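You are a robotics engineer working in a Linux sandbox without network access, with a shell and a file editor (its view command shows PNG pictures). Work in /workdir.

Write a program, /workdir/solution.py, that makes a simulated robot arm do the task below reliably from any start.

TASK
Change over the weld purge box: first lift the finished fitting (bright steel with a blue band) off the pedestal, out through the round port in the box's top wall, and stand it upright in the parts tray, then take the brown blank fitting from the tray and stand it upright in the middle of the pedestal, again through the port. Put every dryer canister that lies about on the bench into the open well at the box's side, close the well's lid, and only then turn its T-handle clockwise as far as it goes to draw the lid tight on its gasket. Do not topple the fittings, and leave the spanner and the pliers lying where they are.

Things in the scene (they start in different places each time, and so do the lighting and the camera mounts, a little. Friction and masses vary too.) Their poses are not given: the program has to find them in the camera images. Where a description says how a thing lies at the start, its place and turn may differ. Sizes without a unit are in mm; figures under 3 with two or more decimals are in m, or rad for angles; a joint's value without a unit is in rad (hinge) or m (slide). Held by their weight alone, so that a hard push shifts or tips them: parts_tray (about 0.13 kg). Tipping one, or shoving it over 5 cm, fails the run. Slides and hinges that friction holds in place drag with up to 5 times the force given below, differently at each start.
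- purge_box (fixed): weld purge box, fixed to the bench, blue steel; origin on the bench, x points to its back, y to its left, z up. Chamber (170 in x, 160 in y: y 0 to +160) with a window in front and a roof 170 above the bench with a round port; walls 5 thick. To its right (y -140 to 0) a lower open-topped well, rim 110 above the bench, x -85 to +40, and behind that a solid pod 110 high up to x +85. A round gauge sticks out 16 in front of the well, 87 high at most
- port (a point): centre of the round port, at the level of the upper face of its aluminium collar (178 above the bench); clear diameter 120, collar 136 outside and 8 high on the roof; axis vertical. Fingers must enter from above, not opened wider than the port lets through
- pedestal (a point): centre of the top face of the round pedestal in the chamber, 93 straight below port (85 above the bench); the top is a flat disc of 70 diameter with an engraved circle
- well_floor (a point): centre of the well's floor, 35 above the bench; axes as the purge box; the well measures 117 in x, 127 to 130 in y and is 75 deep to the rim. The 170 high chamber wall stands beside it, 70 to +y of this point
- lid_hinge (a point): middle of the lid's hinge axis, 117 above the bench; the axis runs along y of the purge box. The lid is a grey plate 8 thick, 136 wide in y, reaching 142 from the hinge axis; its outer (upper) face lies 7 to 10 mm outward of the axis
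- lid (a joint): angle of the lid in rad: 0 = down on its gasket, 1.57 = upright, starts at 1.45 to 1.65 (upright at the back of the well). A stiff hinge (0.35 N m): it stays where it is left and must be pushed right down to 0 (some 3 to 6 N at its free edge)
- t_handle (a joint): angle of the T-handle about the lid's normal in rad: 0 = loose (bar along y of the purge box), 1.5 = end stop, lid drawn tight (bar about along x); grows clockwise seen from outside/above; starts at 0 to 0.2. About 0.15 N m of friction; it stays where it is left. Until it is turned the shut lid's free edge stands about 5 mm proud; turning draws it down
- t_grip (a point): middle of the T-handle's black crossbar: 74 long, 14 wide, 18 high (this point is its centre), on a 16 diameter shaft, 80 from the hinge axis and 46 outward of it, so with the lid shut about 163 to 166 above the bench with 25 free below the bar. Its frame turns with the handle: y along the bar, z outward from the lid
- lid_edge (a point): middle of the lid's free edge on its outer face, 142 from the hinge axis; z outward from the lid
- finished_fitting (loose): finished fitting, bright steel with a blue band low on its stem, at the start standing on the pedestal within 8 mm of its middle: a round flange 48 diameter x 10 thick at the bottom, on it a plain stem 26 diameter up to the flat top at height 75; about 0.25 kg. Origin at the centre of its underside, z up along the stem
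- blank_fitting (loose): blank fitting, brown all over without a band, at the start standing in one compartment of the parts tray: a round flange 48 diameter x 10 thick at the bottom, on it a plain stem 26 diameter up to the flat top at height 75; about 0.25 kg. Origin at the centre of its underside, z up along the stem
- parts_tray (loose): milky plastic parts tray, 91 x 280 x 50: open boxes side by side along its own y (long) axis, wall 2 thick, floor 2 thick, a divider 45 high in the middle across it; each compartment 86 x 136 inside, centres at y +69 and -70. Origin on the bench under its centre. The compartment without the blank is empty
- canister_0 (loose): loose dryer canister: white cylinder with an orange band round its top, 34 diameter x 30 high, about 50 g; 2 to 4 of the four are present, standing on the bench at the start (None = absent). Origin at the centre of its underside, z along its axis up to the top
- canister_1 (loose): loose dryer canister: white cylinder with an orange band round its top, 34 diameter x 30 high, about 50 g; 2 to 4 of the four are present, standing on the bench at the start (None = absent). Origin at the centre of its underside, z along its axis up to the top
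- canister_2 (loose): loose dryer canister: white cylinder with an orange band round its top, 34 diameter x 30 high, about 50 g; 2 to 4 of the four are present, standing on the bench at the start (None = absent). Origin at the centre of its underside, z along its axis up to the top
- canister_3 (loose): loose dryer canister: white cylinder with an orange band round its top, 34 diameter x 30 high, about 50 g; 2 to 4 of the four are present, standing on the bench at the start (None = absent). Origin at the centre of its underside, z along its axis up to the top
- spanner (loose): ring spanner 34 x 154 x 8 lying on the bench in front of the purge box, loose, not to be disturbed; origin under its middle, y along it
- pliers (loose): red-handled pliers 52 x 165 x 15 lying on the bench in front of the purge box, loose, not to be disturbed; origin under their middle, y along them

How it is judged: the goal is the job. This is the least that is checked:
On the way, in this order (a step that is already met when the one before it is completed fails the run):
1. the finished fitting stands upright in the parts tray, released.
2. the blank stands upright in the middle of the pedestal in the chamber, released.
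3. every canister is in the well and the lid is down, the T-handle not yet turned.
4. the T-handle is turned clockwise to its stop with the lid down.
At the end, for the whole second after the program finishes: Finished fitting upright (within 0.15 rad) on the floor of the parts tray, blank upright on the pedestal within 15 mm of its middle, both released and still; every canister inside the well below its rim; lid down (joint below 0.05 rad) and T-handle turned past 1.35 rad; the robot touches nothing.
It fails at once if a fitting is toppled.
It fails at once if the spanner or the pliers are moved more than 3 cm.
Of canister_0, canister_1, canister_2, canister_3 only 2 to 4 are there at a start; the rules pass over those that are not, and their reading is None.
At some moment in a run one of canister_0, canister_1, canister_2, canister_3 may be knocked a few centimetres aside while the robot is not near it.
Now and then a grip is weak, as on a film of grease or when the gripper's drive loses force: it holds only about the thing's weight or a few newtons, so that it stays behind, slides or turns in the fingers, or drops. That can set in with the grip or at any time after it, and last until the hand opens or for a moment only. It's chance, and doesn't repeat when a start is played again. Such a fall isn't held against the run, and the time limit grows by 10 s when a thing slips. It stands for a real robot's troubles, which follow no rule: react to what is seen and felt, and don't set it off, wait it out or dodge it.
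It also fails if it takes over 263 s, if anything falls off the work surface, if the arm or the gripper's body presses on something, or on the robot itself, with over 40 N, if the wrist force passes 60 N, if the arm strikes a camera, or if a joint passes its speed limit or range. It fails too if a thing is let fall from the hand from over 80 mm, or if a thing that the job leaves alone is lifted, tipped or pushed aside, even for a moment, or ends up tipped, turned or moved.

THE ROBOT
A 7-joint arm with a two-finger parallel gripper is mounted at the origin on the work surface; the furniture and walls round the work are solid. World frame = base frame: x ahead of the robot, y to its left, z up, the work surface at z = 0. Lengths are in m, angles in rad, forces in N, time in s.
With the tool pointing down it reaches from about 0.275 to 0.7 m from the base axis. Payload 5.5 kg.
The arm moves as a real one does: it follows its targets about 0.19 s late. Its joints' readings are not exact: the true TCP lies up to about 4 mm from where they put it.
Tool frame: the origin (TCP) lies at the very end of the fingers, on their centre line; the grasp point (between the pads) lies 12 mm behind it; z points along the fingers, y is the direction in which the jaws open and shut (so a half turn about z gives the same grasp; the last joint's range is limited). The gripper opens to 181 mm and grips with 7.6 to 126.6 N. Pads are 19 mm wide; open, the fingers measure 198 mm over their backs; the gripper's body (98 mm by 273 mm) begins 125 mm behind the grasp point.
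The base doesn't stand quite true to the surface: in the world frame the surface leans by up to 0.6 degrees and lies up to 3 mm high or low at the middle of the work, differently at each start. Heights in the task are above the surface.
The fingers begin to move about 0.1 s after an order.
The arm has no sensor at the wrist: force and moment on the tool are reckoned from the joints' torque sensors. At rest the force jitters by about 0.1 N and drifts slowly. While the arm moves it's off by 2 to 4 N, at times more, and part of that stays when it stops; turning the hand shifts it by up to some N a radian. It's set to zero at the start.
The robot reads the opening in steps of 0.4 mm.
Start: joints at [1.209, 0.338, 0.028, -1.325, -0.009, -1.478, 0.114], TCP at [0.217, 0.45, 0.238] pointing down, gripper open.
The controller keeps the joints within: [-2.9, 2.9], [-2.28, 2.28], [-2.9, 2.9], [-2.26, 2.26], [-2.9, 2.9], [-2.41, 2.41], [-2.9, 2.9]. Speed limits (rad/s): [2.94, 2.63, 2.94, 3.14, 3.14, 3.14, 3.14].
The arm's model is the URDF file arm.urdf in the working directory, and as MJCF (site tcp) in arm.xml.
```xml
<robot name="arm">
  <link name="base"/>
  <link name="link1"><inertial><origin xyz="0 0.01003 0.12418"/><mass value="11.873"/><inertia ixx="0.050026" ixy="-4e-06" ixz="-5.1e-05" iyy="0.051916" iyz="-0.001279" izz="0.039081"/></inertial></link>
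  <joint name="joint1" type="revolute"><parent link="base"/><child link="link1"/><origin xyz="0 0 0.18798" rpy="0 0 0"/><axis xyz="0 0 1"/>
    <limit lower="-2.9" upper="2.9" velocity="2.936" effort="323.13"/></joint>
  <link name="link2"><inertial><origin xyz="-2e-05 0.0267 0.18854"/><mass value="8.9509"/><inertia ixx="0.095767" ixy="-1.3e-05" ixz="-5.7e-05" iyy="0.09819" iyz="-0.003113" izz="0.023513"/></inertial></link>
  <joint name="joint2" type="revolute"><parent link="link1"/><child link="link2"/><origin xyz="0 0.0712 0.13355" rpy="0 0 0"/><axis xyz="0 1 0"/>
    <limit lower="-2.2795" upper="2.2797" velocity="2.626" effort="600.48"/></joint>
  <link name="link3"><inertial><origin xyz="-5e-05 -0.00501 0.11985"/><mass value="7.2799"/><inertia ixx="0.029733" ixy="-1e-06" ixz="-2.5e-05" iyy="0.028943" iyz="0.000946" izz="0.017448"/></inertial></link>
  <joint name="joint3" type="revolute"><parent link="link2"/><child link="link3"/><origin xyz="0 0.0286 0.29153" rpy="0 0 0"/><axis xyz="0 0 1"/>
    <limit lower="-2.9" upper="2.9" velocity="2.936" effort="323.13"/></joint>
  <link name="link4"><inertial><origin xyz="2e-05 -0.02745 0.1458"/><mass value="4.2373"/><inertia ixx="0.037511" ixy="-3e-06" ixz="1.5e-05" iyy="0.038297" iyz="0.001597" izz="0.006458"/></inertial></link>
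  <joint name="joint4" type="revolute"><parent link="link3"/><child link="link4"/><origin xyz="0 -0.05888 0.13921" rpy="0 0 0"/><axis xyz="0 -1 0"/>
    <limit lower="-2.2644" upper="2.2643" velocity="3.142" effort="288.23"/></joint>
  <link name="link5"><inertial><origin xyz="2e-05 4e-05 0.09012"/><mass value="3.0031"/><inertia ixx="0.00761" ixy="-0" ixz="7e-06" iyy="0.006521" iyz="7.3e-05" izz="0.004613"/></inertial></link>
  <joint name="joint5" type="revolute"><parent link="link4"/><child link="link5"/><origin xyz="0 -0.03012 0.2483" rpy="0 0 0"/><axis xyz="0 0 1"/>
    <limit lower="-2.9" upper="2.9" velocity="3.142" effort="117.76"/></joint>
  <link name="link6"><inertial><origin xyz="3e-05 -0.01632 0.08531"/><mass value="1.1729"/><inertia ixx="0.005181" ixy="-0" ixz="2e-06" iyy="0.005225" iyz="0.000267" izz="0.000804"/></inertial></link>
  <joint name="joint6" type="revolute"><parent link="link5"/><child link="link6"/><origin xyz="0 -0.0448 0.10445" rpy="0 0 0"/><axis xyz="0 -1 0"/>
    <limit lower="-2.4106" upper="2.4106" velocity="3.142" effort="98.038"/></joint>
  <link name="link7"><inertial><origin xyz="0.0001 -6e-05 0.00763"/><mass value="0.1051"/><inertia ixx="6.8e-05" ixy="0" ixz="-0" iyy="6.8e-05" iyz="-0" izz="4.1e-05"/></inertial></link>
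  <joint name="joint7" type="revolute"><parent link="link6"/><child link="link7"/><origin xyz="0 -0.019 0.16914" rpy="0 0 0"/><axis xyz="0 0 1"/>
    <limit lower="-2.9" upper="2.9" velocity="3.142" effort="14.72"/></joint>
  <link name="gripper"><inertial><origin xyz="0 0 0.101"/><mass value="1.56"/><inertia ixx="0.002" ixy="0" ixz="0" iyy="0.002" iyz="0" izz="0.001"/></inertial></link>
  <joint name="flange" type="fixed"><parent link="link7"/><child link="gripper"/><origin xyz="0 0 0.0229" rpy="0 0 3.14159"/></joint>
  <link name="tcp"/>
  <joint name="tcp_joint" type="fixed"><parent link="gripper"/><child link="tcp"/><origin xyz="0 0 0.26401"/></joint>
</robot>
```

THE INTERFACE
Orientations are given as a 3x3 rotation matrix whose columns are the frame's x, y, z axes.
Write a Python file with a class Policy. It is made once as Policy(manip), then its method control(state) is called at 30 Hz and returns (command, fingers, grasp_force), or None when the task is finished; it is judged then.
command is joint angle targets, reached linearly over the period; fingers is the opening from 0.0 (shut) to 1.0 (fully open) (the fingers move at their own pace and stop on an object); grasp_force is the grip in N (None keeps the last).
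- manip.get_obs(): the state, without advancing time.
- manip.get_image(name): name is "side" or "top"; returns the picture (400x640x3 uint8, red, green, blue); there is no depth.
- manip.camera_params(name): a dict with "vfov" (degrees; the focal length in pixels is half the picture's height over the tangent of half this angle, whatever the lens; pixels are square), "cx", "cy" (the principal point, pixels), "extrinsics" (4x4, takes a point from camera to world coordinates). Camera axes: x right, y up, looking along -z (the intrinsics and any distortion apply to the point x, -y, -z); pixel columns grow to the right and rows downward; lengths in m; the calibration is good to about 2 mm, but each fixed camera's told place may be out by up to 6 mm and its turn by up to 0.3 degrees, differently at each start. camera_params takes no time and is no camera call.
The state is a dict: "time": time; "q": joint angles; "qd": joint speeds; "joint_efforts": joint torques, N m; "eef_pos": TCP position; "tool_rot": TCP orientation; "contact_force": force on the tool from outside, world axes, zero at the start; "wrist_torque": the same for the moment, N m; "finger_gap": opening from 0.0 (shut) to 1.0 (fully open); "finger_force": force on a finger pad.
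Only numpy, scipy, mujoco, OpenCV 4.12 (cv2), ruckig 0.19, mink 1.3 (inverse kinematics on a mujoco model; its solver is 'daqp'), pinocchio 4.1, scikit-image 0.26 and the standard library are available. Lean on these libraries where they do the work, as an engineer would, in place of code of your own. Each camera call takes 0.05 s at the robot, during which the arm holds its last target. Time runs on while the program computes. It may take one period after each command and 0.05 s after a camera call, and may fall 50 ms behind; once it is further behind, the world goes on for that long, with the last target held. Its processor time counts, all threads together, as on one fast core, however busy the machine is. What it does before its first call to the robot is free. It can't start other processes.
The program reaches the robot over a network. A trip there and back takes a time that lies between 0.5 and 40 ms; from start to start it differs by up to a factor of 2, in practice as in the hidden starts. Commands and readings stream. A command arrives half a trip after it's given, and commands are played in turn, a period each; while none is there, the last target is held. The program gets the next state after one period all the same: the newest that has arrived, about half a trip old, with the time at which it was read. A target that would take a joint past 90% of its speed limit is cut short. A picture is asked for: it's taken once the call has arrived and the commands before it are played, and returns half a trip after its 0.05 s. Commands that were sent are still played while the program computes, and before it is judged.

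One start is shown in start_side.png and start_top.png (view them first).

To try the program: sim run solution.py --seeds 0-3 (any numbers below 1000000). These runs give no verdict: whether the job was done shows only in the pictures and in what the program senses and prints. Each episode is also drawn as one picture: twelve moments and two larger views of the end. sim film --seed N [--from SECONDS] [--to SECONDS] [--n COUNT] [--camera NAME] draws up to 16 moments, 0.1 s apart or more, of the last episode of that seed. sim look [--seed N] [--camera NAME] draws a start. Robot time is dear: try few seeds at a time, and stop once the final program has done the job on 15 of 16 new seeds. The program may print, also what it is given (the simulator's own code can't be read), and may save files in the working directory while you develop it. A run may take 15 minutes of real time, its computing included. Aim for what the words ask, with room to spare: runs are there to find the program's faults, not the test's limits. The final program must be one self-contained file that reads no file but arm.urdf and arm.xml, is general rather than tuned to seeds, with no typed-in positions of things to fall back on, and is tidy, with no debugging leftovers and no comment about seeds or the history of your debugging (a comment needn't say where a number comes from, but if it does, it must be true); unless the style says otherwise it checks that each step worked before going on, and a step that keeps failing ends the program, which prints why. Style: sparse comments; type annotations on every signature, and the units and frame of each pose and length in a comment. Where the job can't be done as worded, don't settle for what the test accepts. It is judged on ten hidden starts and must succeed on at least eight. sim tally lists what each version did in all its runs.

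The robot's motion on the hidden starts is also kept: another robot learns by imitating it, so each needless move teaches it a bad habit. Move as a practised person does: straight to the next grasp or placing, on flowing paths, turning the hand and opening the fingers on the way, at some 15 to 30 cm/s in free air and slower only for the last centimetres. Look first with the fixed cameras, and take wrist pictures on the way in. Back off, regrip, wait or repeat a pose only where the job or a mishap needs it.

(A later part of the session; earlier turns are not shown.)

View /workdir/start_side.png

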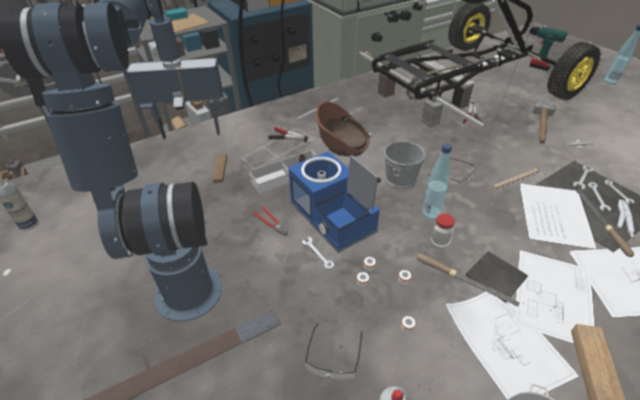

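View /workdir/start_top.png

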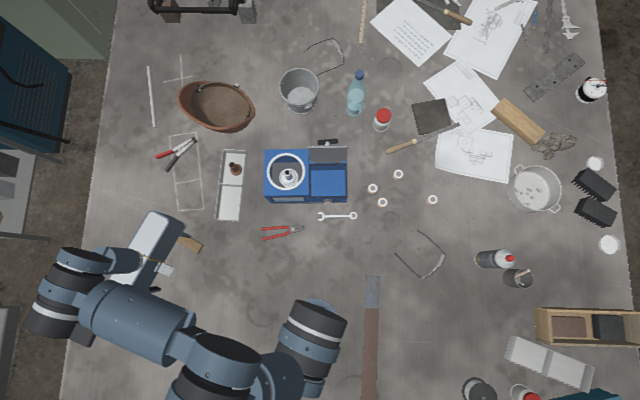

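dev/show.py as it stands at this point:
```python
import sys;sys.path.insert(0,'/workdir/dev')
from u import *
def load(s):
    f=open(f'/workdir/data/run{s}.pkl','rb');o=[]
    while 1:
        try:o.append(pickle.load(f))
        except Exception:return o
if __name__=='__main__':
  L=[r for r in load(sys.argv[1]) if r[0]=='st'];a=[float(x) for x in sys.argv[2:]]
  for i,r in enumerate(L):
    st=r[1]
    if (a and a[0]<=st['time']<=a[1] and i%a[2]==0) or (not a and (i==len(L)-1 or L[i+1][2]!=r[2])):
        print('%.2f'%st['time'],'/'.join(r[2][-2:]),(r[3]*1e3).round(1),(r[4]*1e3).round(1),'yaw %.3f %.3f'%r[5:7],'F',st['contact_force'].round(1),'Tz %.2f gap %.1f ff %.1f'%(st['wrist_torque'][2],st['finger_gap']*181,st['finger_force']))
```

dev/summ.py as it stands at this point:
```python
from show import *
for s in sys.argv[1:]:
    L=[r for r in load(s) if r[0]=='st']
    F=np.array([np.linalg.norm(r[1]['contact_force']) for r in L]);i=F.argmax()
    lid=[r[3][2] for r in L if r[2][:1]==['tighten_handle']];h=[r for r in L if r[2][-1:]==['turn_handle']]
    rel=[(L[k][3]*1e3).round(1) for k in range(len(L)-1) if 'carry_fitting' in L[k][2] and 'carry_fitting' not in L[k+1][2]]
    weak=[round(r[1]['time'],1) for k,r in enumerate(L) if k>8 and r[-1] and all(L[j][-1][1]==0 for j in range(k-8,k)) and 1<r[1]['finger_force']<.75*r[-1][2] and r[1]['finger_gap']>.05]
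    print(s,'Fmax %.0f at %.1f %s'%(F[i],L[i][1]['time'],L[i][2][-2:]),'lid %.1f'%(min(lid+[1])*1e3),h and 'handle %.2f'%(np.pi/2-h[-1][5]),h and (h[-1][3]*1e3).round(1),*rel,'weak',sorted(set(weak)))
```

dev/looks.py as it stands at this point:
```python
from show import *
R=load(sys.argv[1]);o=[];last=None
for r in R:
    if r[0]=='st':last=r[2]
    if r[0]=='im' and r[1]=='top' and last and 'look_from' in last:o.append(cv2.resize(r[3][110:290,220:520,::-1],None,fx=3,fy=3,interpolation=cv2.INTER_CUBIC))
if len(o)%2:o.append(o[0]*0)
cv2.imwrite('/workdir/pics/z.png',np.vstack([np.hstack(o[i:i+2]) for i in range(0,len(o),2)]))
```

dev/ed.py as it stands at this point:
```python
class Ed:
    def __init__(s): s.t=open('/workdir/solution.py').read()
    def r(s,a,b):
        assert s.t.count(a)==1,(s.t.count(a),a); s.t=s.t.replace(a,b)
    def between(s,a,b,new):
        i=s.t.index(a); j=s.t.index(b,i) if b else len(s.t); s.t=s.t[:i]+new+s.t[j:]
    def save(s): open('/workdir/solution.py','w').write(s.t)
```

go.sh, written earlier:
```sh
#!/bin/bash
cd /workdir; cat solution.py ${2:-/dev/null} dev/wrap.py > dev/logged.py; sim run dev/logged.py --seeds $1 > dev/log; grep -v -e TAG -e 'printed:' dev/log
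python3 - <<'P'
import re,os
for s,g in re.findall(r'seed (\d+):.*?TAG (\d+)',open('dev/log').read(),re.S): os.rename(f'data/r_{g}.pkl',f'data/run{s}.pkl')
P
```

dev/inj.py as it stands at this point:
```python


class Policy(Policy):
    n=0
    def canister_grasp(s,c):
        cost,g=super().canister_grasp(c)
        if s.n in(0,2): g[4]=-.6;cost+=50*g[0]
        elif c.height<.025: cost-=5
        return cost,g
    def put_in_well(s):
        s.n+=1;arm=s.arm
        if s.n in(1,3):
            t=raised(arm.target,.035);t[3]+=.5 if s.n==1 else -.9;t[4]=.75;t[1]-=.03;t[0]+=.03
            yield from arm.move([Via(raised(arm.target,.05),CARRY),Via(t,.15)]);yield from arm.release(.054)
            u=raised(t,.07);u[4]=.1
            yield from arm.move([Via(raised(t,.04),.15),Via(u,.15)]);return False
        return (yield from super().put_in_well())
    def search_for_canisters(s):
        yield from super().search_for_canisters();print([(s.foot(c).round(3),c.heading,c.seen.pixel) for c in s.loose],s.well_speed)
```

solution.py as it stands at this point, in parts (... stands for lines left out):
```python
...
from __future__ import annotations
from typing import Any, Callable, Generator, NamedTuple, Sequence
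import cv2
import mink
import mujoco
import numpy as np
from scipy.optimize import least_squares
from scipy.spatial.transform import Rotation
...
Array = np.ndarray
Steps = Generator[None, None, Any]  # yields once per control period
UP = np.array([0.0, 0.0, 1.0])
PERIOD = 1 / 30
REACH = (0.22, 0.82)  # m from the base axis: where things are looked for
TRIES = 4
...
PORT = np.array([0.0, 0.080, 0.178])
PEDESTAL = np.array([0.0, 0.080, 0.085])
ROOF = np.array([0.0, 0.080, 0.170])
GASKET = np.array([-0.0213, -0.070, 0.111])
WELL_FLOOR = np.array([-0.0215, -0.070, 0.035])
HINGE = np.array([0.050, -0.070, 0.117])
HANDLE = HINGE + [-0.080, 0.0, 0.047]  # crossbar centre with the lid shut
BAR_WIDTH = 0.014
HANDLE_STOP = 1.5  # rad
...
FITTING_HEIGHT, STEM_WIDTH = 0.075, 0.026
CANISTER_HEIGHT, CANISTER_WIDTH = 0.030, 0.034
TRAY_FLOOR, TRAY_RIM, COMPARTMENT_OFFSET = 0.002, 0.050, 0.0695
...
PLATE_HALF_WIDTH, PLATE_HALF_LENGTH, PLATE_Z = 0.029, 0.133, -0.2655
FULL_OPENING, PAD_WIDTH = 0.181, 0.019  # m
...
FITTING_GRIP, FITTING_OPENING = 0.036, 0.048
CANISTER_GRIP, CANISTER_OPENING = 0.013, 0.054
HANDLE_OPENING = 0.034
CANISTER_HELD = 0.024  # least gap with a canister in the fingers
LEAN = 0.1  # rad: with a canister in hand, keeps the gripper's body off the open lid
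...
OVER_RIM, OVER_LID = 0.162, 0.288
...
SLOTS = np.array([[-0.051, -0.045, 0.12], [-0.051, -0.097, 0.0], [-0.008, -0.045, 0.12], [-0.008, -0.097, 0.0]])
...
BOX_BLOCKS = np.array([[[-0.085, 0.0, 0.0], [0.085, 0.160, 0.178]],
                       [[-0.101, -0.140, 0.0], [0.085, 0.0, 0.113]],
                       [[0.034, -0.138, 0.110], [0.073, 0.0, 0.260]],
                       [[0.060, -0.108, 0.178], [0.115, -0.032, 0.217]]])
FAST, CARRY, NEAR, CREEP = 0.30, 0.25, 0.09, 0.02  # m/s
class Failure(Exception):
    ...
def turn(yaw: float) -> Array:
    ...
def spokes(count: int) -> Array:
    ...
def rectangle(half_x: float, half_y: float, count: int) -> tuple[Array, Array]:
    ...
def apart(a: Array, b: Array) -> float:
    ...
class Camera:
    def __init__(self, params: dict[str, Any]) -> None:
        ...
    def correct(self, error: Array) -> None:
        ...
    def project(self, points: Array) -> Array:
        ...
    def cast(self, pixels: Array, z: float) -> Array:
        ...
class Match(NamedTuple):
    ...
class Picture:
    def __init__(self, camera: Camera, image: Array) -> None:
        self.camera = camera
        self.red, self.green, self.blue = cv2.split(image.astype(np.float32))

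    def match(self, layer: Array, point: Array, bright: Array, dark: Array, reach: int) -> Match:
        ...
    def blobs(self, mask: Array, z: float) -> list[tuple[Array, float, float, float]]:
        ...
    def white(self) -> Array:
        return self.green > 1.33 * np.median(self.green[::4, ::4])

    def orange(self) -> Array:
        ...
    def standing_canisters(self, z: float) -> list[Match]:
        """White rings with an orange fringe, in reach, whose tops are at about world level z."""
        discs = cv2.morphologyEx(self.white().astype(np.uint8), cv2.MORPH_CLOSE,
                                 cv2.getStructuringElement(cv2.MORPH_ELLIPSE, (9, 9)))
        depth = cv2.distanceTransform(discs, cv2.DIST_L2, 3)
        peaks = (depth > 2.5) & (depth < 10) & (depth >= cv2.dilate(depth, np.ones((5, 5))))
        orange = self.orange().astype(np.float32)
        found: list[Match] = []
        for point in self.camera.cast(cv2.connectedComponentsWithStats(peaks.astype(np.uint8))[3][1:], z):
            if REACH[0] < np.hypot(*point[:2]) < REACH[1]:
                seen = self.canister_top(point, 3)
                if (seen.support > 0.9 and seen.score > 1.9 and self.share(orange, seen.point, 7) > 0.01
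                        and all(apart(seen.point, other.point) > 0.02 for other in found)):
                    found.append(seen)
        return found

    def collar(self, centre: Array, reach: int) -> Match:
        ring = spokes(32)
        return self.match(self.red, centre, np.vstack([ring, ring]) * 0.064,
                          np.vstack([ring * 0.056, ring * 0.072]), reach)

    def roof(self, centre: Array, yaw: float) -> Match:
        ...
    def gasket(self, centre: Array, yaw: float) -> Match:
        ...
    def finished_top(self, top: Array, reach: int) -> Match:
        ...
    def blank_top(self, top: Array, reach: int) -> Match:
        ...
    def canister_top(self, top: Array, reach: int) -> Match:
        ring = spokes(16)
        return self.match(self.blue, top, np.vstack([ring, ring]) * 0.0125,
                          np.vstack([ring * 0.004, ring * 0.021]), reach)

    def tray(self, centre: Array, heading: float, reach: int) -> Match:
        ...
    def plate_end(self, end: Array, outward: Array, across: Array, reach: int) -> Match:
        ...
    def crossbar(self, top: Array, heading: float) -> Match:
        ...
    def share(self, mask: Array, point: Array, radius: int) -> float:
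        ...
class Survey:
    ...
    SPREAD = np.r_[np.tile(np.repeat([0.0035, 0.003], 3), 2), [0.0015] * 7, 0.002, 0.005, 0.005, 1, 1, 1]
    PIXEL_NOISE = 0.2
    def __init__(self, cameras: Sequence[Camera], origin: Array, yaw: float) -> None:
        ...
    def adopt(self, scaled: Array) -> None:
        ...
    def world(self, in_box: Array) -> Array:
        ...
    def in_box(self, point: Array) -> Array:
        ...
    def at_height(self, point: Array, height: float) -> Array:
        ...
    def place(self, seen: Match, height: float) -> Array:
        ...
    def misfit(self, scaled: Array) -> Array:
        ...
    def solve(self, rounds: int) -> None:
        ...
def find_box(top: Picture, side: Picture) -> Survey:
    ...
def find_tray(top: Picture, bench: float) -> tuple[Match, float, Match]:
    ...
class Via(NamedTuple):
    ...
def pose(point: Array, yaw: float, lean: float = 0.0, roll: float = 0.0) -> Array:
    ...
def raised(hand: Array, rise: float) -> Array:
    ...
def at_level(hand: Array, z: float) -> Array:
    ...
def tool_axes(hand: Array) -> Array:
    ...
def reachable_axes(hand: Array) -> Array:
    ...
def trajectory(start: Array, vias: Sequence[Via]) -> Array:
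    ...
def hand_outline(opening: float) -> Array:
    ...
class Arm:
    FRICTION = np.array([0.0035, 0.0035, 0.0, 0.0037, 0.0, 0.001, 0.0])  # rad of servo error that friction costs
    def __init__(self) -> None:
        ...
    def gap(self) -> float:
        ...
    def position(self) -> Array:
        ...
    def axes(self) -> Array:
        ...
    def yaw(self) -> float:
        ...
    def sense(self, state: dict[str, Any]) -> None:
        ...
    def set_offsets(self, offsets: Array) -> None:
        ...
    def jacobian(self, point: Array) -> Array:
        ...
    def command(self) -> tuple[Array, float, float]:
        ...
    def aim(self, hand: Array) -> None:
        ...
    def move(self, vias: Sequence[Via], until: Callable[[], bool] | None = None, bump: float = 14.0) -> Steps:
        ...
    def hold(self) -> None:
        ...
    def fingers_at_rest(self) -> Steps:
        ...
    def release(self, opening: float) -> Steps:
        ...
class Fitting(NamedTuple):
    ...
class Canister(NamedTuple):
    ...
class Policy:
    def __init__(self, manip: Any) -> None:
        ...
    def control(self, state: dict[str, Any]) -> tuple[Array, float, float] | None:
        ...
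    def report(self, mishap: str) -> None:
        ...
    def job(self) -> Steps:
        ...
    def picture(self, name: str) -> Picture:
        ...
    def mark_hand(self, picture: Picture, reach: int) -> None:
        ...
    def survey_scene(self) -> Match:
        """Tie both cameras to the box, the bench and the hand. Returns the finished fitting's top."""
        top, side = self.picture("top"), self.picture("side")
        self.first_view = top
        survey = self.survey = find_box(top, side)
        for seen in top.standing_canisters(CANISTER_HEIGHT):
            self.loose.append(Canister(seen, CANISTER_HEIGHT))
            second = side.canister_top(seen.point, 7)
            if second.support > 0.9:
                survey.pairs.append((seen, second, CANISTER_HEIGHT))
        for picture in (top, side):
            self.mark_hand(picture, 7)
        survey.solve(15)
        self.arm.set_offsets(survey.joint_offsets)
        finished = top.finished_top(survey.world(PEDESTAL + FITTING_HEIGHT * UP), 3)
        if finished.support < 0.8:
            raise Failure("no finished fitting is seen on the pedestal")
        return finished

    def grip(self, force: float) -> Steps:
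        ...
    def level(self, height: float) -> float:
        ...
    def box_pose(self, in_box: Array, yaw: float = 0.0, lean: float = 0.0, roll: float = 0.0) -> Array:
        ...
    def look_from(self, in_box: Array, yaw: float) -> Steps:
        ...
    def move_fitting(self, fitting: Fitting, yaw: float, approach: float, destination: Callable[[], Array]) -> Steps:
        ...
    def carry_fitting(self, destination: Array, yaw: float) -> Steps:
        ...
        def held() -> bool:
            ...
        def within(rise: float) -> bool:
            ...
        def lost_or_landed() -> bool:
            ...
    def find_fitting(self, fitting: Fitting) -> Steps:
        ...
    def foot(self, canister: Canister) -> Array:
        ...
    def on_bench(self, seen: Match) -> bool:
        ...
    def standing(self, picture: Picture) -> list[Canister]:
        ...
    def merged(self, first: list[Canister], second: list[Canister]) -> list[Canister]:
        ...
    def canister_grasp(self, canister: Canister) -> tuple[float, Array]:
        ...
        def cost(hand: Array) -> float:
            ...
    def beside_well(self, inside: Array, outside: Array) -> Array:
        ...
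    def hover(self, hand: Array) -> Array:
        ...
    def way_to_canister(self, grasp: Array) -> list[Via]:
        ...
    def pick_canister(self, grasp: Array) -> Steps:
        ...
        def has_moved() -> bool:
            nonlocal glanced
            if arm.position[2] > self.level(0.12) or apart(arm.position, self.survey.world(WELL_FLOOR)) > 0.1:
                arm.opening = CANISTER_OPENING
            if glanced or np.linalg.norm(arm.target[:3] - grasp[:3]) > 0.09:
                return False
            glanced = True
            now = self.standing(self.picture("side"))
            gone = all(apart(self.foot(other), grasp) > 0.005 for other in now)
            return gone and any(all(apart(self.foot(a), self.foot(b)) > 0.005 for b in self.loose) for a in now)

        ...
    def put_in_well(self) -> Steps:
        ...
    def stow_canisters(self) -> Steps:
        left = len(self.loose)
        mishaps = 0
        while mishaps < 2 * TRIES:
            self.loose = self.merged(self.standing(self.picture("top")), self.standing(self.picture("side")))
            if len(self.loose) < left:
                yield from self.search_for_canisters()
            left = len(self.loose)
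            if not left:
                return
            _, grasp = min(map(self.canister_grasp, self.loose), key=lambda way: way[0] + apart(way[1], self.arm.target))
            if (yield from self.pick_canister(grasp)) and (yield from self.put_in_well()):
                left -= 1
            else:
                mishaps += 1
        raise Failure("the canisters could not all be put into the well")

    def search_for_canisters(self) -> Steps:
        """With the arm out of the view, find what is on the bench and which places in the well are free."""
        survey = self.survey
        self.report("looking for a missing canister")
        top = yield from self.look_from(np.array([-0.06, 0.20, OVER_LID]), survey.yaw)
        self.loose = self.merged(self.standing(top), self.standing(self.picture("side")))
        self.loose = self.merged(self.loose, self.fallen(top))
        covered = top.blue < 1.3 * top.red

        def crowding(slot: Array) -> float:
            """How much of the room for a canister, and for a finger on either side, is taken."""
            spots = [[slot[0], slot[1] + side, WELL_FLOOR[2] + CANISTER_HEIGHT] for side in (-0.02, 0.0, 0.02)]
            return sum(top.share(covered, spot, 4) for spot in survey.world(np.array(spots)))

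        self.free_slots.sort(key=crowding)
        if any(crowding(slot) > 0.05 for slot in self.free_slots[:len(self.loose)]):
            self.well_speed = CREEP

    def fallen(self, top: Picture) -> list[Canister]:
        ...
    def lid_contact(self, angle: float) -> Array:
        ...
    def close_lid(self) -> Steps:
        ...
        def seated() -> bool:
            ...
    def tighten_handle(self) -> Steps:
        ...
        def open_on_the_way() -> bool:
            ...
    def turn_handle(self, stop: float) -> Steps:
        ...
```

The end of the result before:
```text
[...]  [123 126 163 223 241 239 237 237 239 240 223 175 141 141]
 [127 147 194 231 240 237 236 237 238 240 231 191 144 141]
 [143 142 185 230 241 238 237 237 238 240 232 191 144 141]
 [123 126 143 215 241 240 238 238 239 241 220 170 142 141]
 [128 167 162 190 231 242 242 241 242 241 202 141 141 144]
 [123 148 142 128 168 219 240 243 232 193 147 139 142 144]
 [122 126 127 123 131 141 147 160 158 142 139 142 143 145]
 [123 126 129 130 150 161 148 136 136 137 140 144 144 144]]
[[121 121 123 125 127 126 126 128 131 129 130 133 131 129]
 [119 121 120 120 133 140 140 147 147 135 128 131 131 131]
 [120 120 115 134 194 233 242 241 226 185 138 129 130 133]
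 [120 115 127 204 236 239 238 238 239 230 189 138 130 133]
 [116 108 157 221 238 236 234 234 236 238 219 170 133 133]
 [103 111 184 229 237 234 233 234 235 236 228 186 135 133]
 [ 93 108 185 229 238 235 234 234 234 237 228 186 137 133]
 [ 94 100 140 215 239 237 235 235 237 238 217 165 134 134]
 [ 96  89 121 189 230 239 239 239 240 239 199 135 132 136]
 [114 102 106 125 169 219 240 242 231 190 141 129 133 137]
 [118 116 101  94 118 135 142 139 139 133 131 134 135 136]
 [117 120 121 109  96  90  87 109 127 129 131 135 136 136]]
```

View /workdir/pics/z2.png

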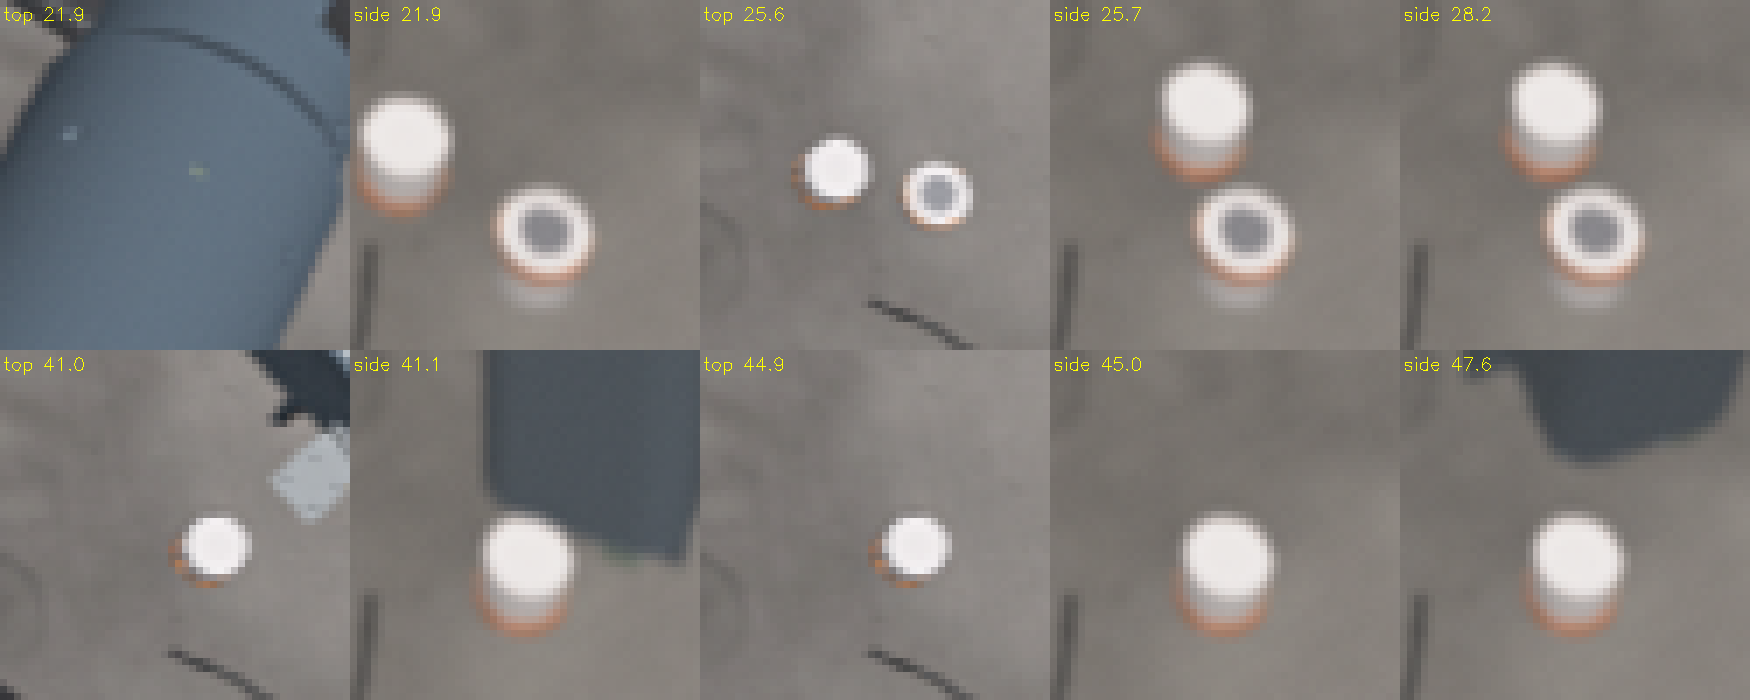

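```bash
cd /workdir/dev; python3 - <<'E'
from show import *
for s in(10,4,5,6,7,8,9):
    q=np.array([r[1]['q'] for r in load(s) if r[0]=='st']);print(s,q.min(0).round(2),q.max(0).round(2))
print([(round(r[1]['time']),r[1]['q'][[2,4,5]].round(1).tolist()) for r in load(10) if r[0]=='st' and r[1]['time']>35][::40])
E
sed -i 's/s.n in(0,2): g\[4\]=-.6/s.n==0: g[4]=-.8/; s/s.n in(1,3)/s.n==1/; s/t=raised(arm.target,.035);t\[3\]+=.5 if s.n==1 else -.9;t\[4\]=.75;t\[1\]-=.03;t\[0\]+=.03/t=raised(arm.target,.009);t[3]-=.5;t[4]=.68;t[1]-=.13;t[0]+=.04/' inj.py; cd ..;  dev/go.sh 11 dev/inj.py; python3 dev/summ.py 11; python3 dev/looks.py 11; python3 dev/show.py 11 | grep rest
```

View /workdir/pics/z.png

```text
10 [-1.91  0.23 -0.35 -2.05 -0.34 -1.95 -2.9 ] [ 1.21  1.25  2.09 -0.46  2.9   1.94  0.61]
4 [-0.71  0.33 -0.   -1.68 -0.03 -1.78 -1.37] [ 1.21  0.91  0.03 -0.57  0.13 -0.82  0.29]
5 [-0.43  0.27 -0.   -1.75 -0.01 -1.82 -1.59] [ 1.21  0.96  0.03 -0.57  0.16 -0.78  0.11]
6 [-0.78  0.18 -0.   -1.99 -0.01 -1.8  -1.6 ] [ 1.21  0.89  0.03 -0.58  0.16 -0.71  0.11]
7 [-0.85  0.27 -0.   -1.78 -0.01 -1.8  -1.54] [ 1.21  0.9   0.03 -0.58  0.16 -0.84  0.11]
8 [-0.78  0.29 -0.   -1.77 -0.01 -1.81 -1.5 ] [ 1.21  0.82  0.03 -0.57  0.15 -0.87  0.11]
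9 [-0.85  0.23 -0.   -1.88 -0.01 -1.78 -1.54] [ 1.21  0.85  0.03 -0.63  0.17 -0.8   0.11]
[(35, [0.0, -0.3, -1.9]), (37, [0.0, -0.3, -1.8]), (38, [0.0, 0.0, -1.1]), (39, [-0.3, 0.9, 0.2]), (41, [0.3, 2.9, 0.9]), (42, [0.6, 2.8, 1.6]), (43, [1.2, 2.9, 1.6]), (45, [0.5, 2.9, 1.8]), (46, [0.8, 2.9, 1.5]), (47, [2.1, 2.1, 1.9])]
seed 11: ran (61.1 s, 0.09 s of it while the program computed)
  peaks (forces smoothed over 0.04 s; joint_speed as a share of its limit): {'wrist_N': 21.16, 'joint_speed': 0.89}
    20.7 s: looking for a missing canister
    [(array([ 0.594, -0.447,  0.001]), None, array([430.78, 179.7 ])), (array([ 0.515, -0.318,  0.001]), None, array([398.04, 198.92])), (array([ 0.435, -0.317,  0.001]), None, array([398.62, 219.62])), (array([ 0.422, -0.416,  0.001]), 2.620304184518716, array([424.19092658, 223.58849555]))] 0.09
    Changeover complete.
seed 11 drawn, picture: /workdir/pics/film_32_11.png
1 run
11 Fmax 24 at 5.9 ['move_fitting', 'release'] lid 121.9 handle 1.53 [-32.3 -70.5 158.5] [-67.2 242.8  38.9] [  0.2  79.9 120. ] weak []
2.98 grip/fingers_at_rest [ -1.8  84.8 120.9] [ -1.7  85.4 121.3] yaw 1.696 1.696 F [ 1.4 -1.4  2.9] Tz -0.04 gap 25.4 ff 25.0
8.31 grip/fingers_at_rest [ 79.8 262.   37.4] [ 80.1 262.5  38.1] yaw 1.695 1.696 F [ 1.6 -1.  -0.8] Tz -0.07 gap 25.4 ff 25.0
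15.51 grip/fingers_at_rest [ -29.7 -393.6   12.8] [ -29.2 -393.    13. ] yaw -0.023 0.000 F [2.4 1.2 2.6] Tz 0.09 gap 33.0 ff 12.0
28.68 grip/fingers_at_rest [  31.6 -512.3   12.7] [  32.  -512.7   13.3] yaw -0.409 -0.410 F [-3.7  3.9  3. ] Tz 0.15 gap 33.0 ff 12.0
35.20 grip/fingers_at_rest [  32.3 -413.9   12.8] [  32.5 -413.9   12.9] yaw 0.001 -0.000 F [-3.2  2.2  4.7] Tz 0.15 gap 33.0 ff 12.0
41.12 grip/fingers_at_rest [ 111.9 -406.    12.7] [ 112.1 -405.9   12.8] yaw 0.001 0.000 F [-2.8  1.2  4.1] Tz 0.07 gap 33.0 ff 12.0
47.92 grip/fingers_at_rest [ 205.  -525.7   12.5] [ 205.3 -525.5   12.8] yaw 0.000 0.001 F [-2.8  2.5  3.5] Tz 0.14 gap 33.0 ff 12.0
57.02 grip/fingers_at_rest [-29.5 -70.3 160.2] [-29.7 -70.  160.1] yaw 1.472 1.471 F [ 1.  -0.6  2.9] Tz 0.08 gap 13.3 ff 89.4
```

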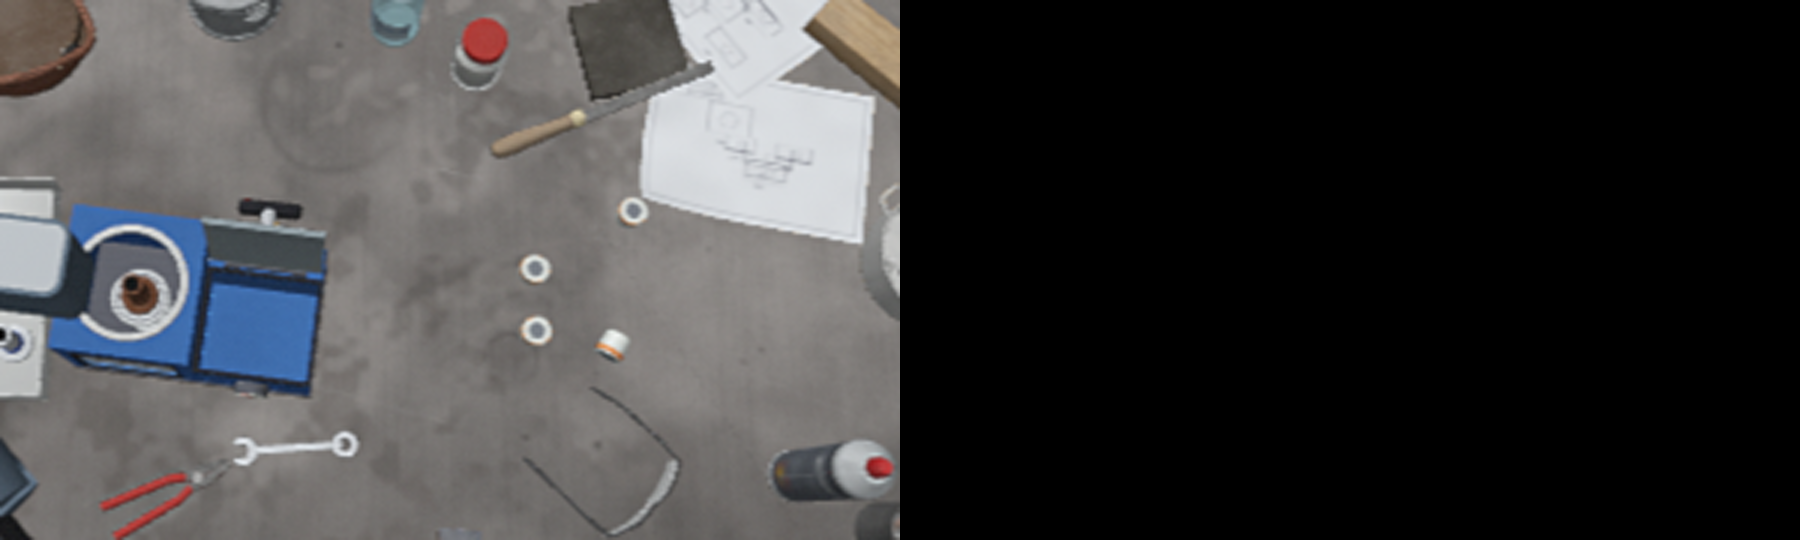

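```bash
cd /workdir/dev; cp ../solution.py old.py; python3 - <<'E'
from ed import Ed
e=Ed()
e.between('        """White rings with',"    def collar",'''        """White rings with a grey middle and an orange fringe, in reach, at about world level z."""
        filled = cv2.morphologyEx(self.green, cv2.MORPH_CLOSE, cv2.getStructuringElement(cv2.MORPH_ELLIPSE, (9, 9)))
        middles = (filled > self.white_level) & (self.green < 0.8 * filled)
        _, _, stats, centres = cv2.connectedComponentsWithStats(middles.astype(np.uint8), connectivity=4)
        orange = self.orange()
        found: list[Match] = []
        for point in self.camera.cast(centres[stats[:, cv2.CC_STAT_AREA] > 5], z):
            if REACH[0] < np.hypot(*point[:2]) < REACH[1] and self.share(orange, point, 7) > 0.01:
                seen = self.canister_top(point, 1)
                if seen.support > 0.9 and seen.score > 1.6 and all(apart(seen.point, o.point) > 0.02 for o in found):
                    found.append(seen)
        return found

''')
e.r('''        return self.match(self.blue, top, np.vstack([ring, ring]) * 0.0125,
                          np.vstack([ring * 0.004, ring * 0.021]), reach)''','''        return self.match(self.green, top, ring * 0.0118, ring * 0.0062, reach)''')
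e.r('''cv2.split(image.astype(np.float32))
''','''cv2.split(image.astype(np.float32))
        self.white_level = 1.33 * np.median(self.green[::4, ::4])
''')
e.r("return self.green > 1.33 * np.median(self.green[::4, ::4])","return self.green > self.white_level")
e.r("grasp) > 0.005 for","grasp) > 0.007 for");e.r("self.foot(b)) > 0.005 for","self.foot(b)) > 0.007 for")
e.r("        left = len(self.loose)\n        mishaps","        total = left = len(self.loose)\n        mishaps")
e.r("yield from self.search_for_canisters()","yield from self.search_for_canisters(total)")
e.r("def search_for_canisters(self)","def search_for_canisters(self, total: int)")
e.r('''        covered = top.blue < 1.3 * top.red
''','''        covered = top.blue < 1.3 * top.red
        grid = np.mgrid[-0.044:0.054:0.002, -0.058:0.059:0.002, CANISTER_HEIGHT:1].reshape(3, -1).T
        columns, rows = np.rint(top.camera.project(survey.world(WELL_FLOOR + grid))).astype(int).T
        in_well = covered[rows, columns].sum() * 0.002 ** 2 / (np.pi / 4 * CANISTER_WIDTH ** 2)
        if len(self.loose) < total and 1.15 * in_well + 0.6 < total - len(self.loose):  # the front wall hides some
            raise Failure("a canister is neither on the bench nor in the well")
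''')
e.r("second = side.canister_top(seen.point, 7)\n            if second.support > 0.9:","second = side.canister_top(seen.point, 7)\n            if second.support > 0.9 and second.score > 1.6:")
e.save()
E
cat > t3.py <<'E'
from show import *
sys.path.insert(0,'..');import solution as S,old as O,time
sc={'top':[],'side':[]};dd=[];T=[]
for s in range(13):
  R=load(s);cams={n:S.Camera(p) for n,p in R[0][1].items()};last=None
  for r in R:
    if r[0]=='st':last=r
    if r[0]=='im':
        t=time.time();p=S.Picture(cams[r[1]],r[3]);f=p.standing_canisters(.03);T.append(time.time()-t);g=O.Picture(cams[r[1]],r[3]).standing_canisters(.03)
        for m in f:
            d=min([S.apart(m.point,o.point) for o in g]+[1])
            if d<.01:sc[r[1]].append(m.score);dd.append(d)
            else:print('new',s,round(r[2]['time'],1),r[1],m.point[:2],round(m.score,2))
        for m in g:
            if min([S.apart(m.point,o.point) for o in f]+[1])>.01:print('miss',s,round(r[2]['time'],1),r[1],m.point[:2],p.canister_top(m.point,1)[3:])
print({k:np.percentile(v,[0,2,50,100]) for k,v in sc.items()},np.percentile(dd,[50,95,100]),max(T))
E
python3 t3.py | tail -60
```

```text
miss 3 15.5 side [ 0.4606 -0.3317] (1.4488627910614014, 0.875)
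new 3 24.9 top [ 0.4716 -0.0405] 1.63
miss 3 28.1 side [ 0.4477 -0.4075] (1.747307538986206, 0.875)
new 3 31.4 top [ 0.4984 -0.0284] 1.85
new 4 0.1 top [0.5646 0.3744] 2.41
new 4 24.4 top [ 0.1982 -0.1154] 1.79
new 4 40.1 top [ 0.5993 -0.0023] 1.94
new 5 0.1 top [0.5851 0.4183] 2.49
new 5 3.4 top [0.5851 0.4183] 2.48
miss 5 22.7 top [ 0.5769 -0.2947] (1.3126447200775146, 0.9375)
new 5 26.2 top [ 0.6064 -0.298 ] 1.83
new 5 28.9 top [ 0.5602 -0.1357] 2.03
new 6 0.1 top [0.5913 0.2841] 2.09
miss 6 21.9 side [ 0.5627 -0.2991] (1.1614271402359009, 0.75)
new 6 36.8 top [ 0.4671 -0.641 ] 1.77
new 6 40.1 top [ 0.5666 -0.1201] 1.7
new 7 0.1 top [0.6392 0.2768] 2.5
new 7 8.7 top [0.6593 0.2633] 1.93
new 7 15.8 top [ 0.343  -0.1192] 1.81
miss 7 26.7 side [ 0.5579 -0.3718] (1.5556528568267822, 0.8125)
new 7 32.9 top [ 0.2205 -0.3249] 1.76
new 7 36.2 top [ 0.548  -0.1118] 1.66
new 8 0.1 top [0.4858 0.3415] 2.24
new 8 22.5 top [ 0.3738 -0.1387] 1.62
new 8 25.3 top [ 0.5486 -0.0108] 1.79
new 8 28.8 side [ 0.4591 -0.4608] 2.1
new 9 0.1 top [0.572  0.3756] 2.32
miss 9 0.1 top [ 0.5265 -0.2223] (1.7211271524429321, 1.0)
miss 9 3.0 top [ 0.5265 -0.2223] (1.7208476066589355, 1.0)
miss 9 10.8 top [ 0.5264 -0.222 ] (1.7232537269592285, 1.0)
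miss 9 14.2 top [ 0.5265 -0.2223] (1.7256412506103516, 1.0)
new 9 23.8 top [ 0.3789 -0.1825] 1.85
new 9 30.0 top [ 0.2428 -0.31  ] 1.71
miss 9 30.0 top [0.4892 0.0225] (1.619415044784546, 1.0)
miss 9 30.0 top [ 0.4922 -0.0322] (1.5383799076080322, 1.0)
miss 9 30.1 side [ 0.3998 -0.4793] (1.339885950088501, 0.875)
new 9 33.6 top [0.5195 0.1552] 1.78
new 9 39.3 top [0.7426 0.0362] 1.63
new 10 0.1 top [0.5705 0.4026] 2.17
new 10 3.2 top [0.5708 0.4026] 2.19
new 10 25.6 top [0.6283 0.3579] 1.7
new 10 41.1 side [ 0.5855 -0.1999] 2.03
new 11 0.1 top [0.5617 0.3612] 2.27
new 11 15.3 top [ 0.4512 -0.321 ] 2.14
new 11 32.0 top [0.4805 0.1954] 2.34
new 12 0.1 top [0.5874 0.4481] 2.4
new 12 9.8 top [ 0.597 -0.165] 1.98
new 12 9.8 top [0.587  0.4484] 2.39
new 12 13.8 top [0.587  0.4487] 2.4
new 12 19.1 top [0.6063 0.4328] 1.63
new 12 25.1 top [ 0.6038 -0.165 ] 1.97
miss 12 38.3 side [ 0.54   -0.3012] (1.2323840856552124, 0.8125)
new 12 44.5 top [0.4583 0.0823] 2.03
new 12 50.6 top [ 0.3287 -0.1235] 1.92
miss 12 56.6 side [0.4631 0.1531] (1.551672339439392, 1.0)
miss 12 57.7 side [0.4631 0.1531] (1.5439543724060059, 1.0)
new 12 61.7 top [0.4781 0.0712] 2.09
miss 12 61.7 top [0.4595 0.0744] (1.443948745727539, 0.875)
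miss 12 61.8 side [0.463  0.1532] (1.5331826210021973, 1.0)
{'top': array([1.726 , 1.7864, 2.1413, 2.4066]), 'side': array([1.7028, 1.8831, 2.2107, 2.3598])} [0.0003 0.0005 0.0016] 0.008712053298950195
```

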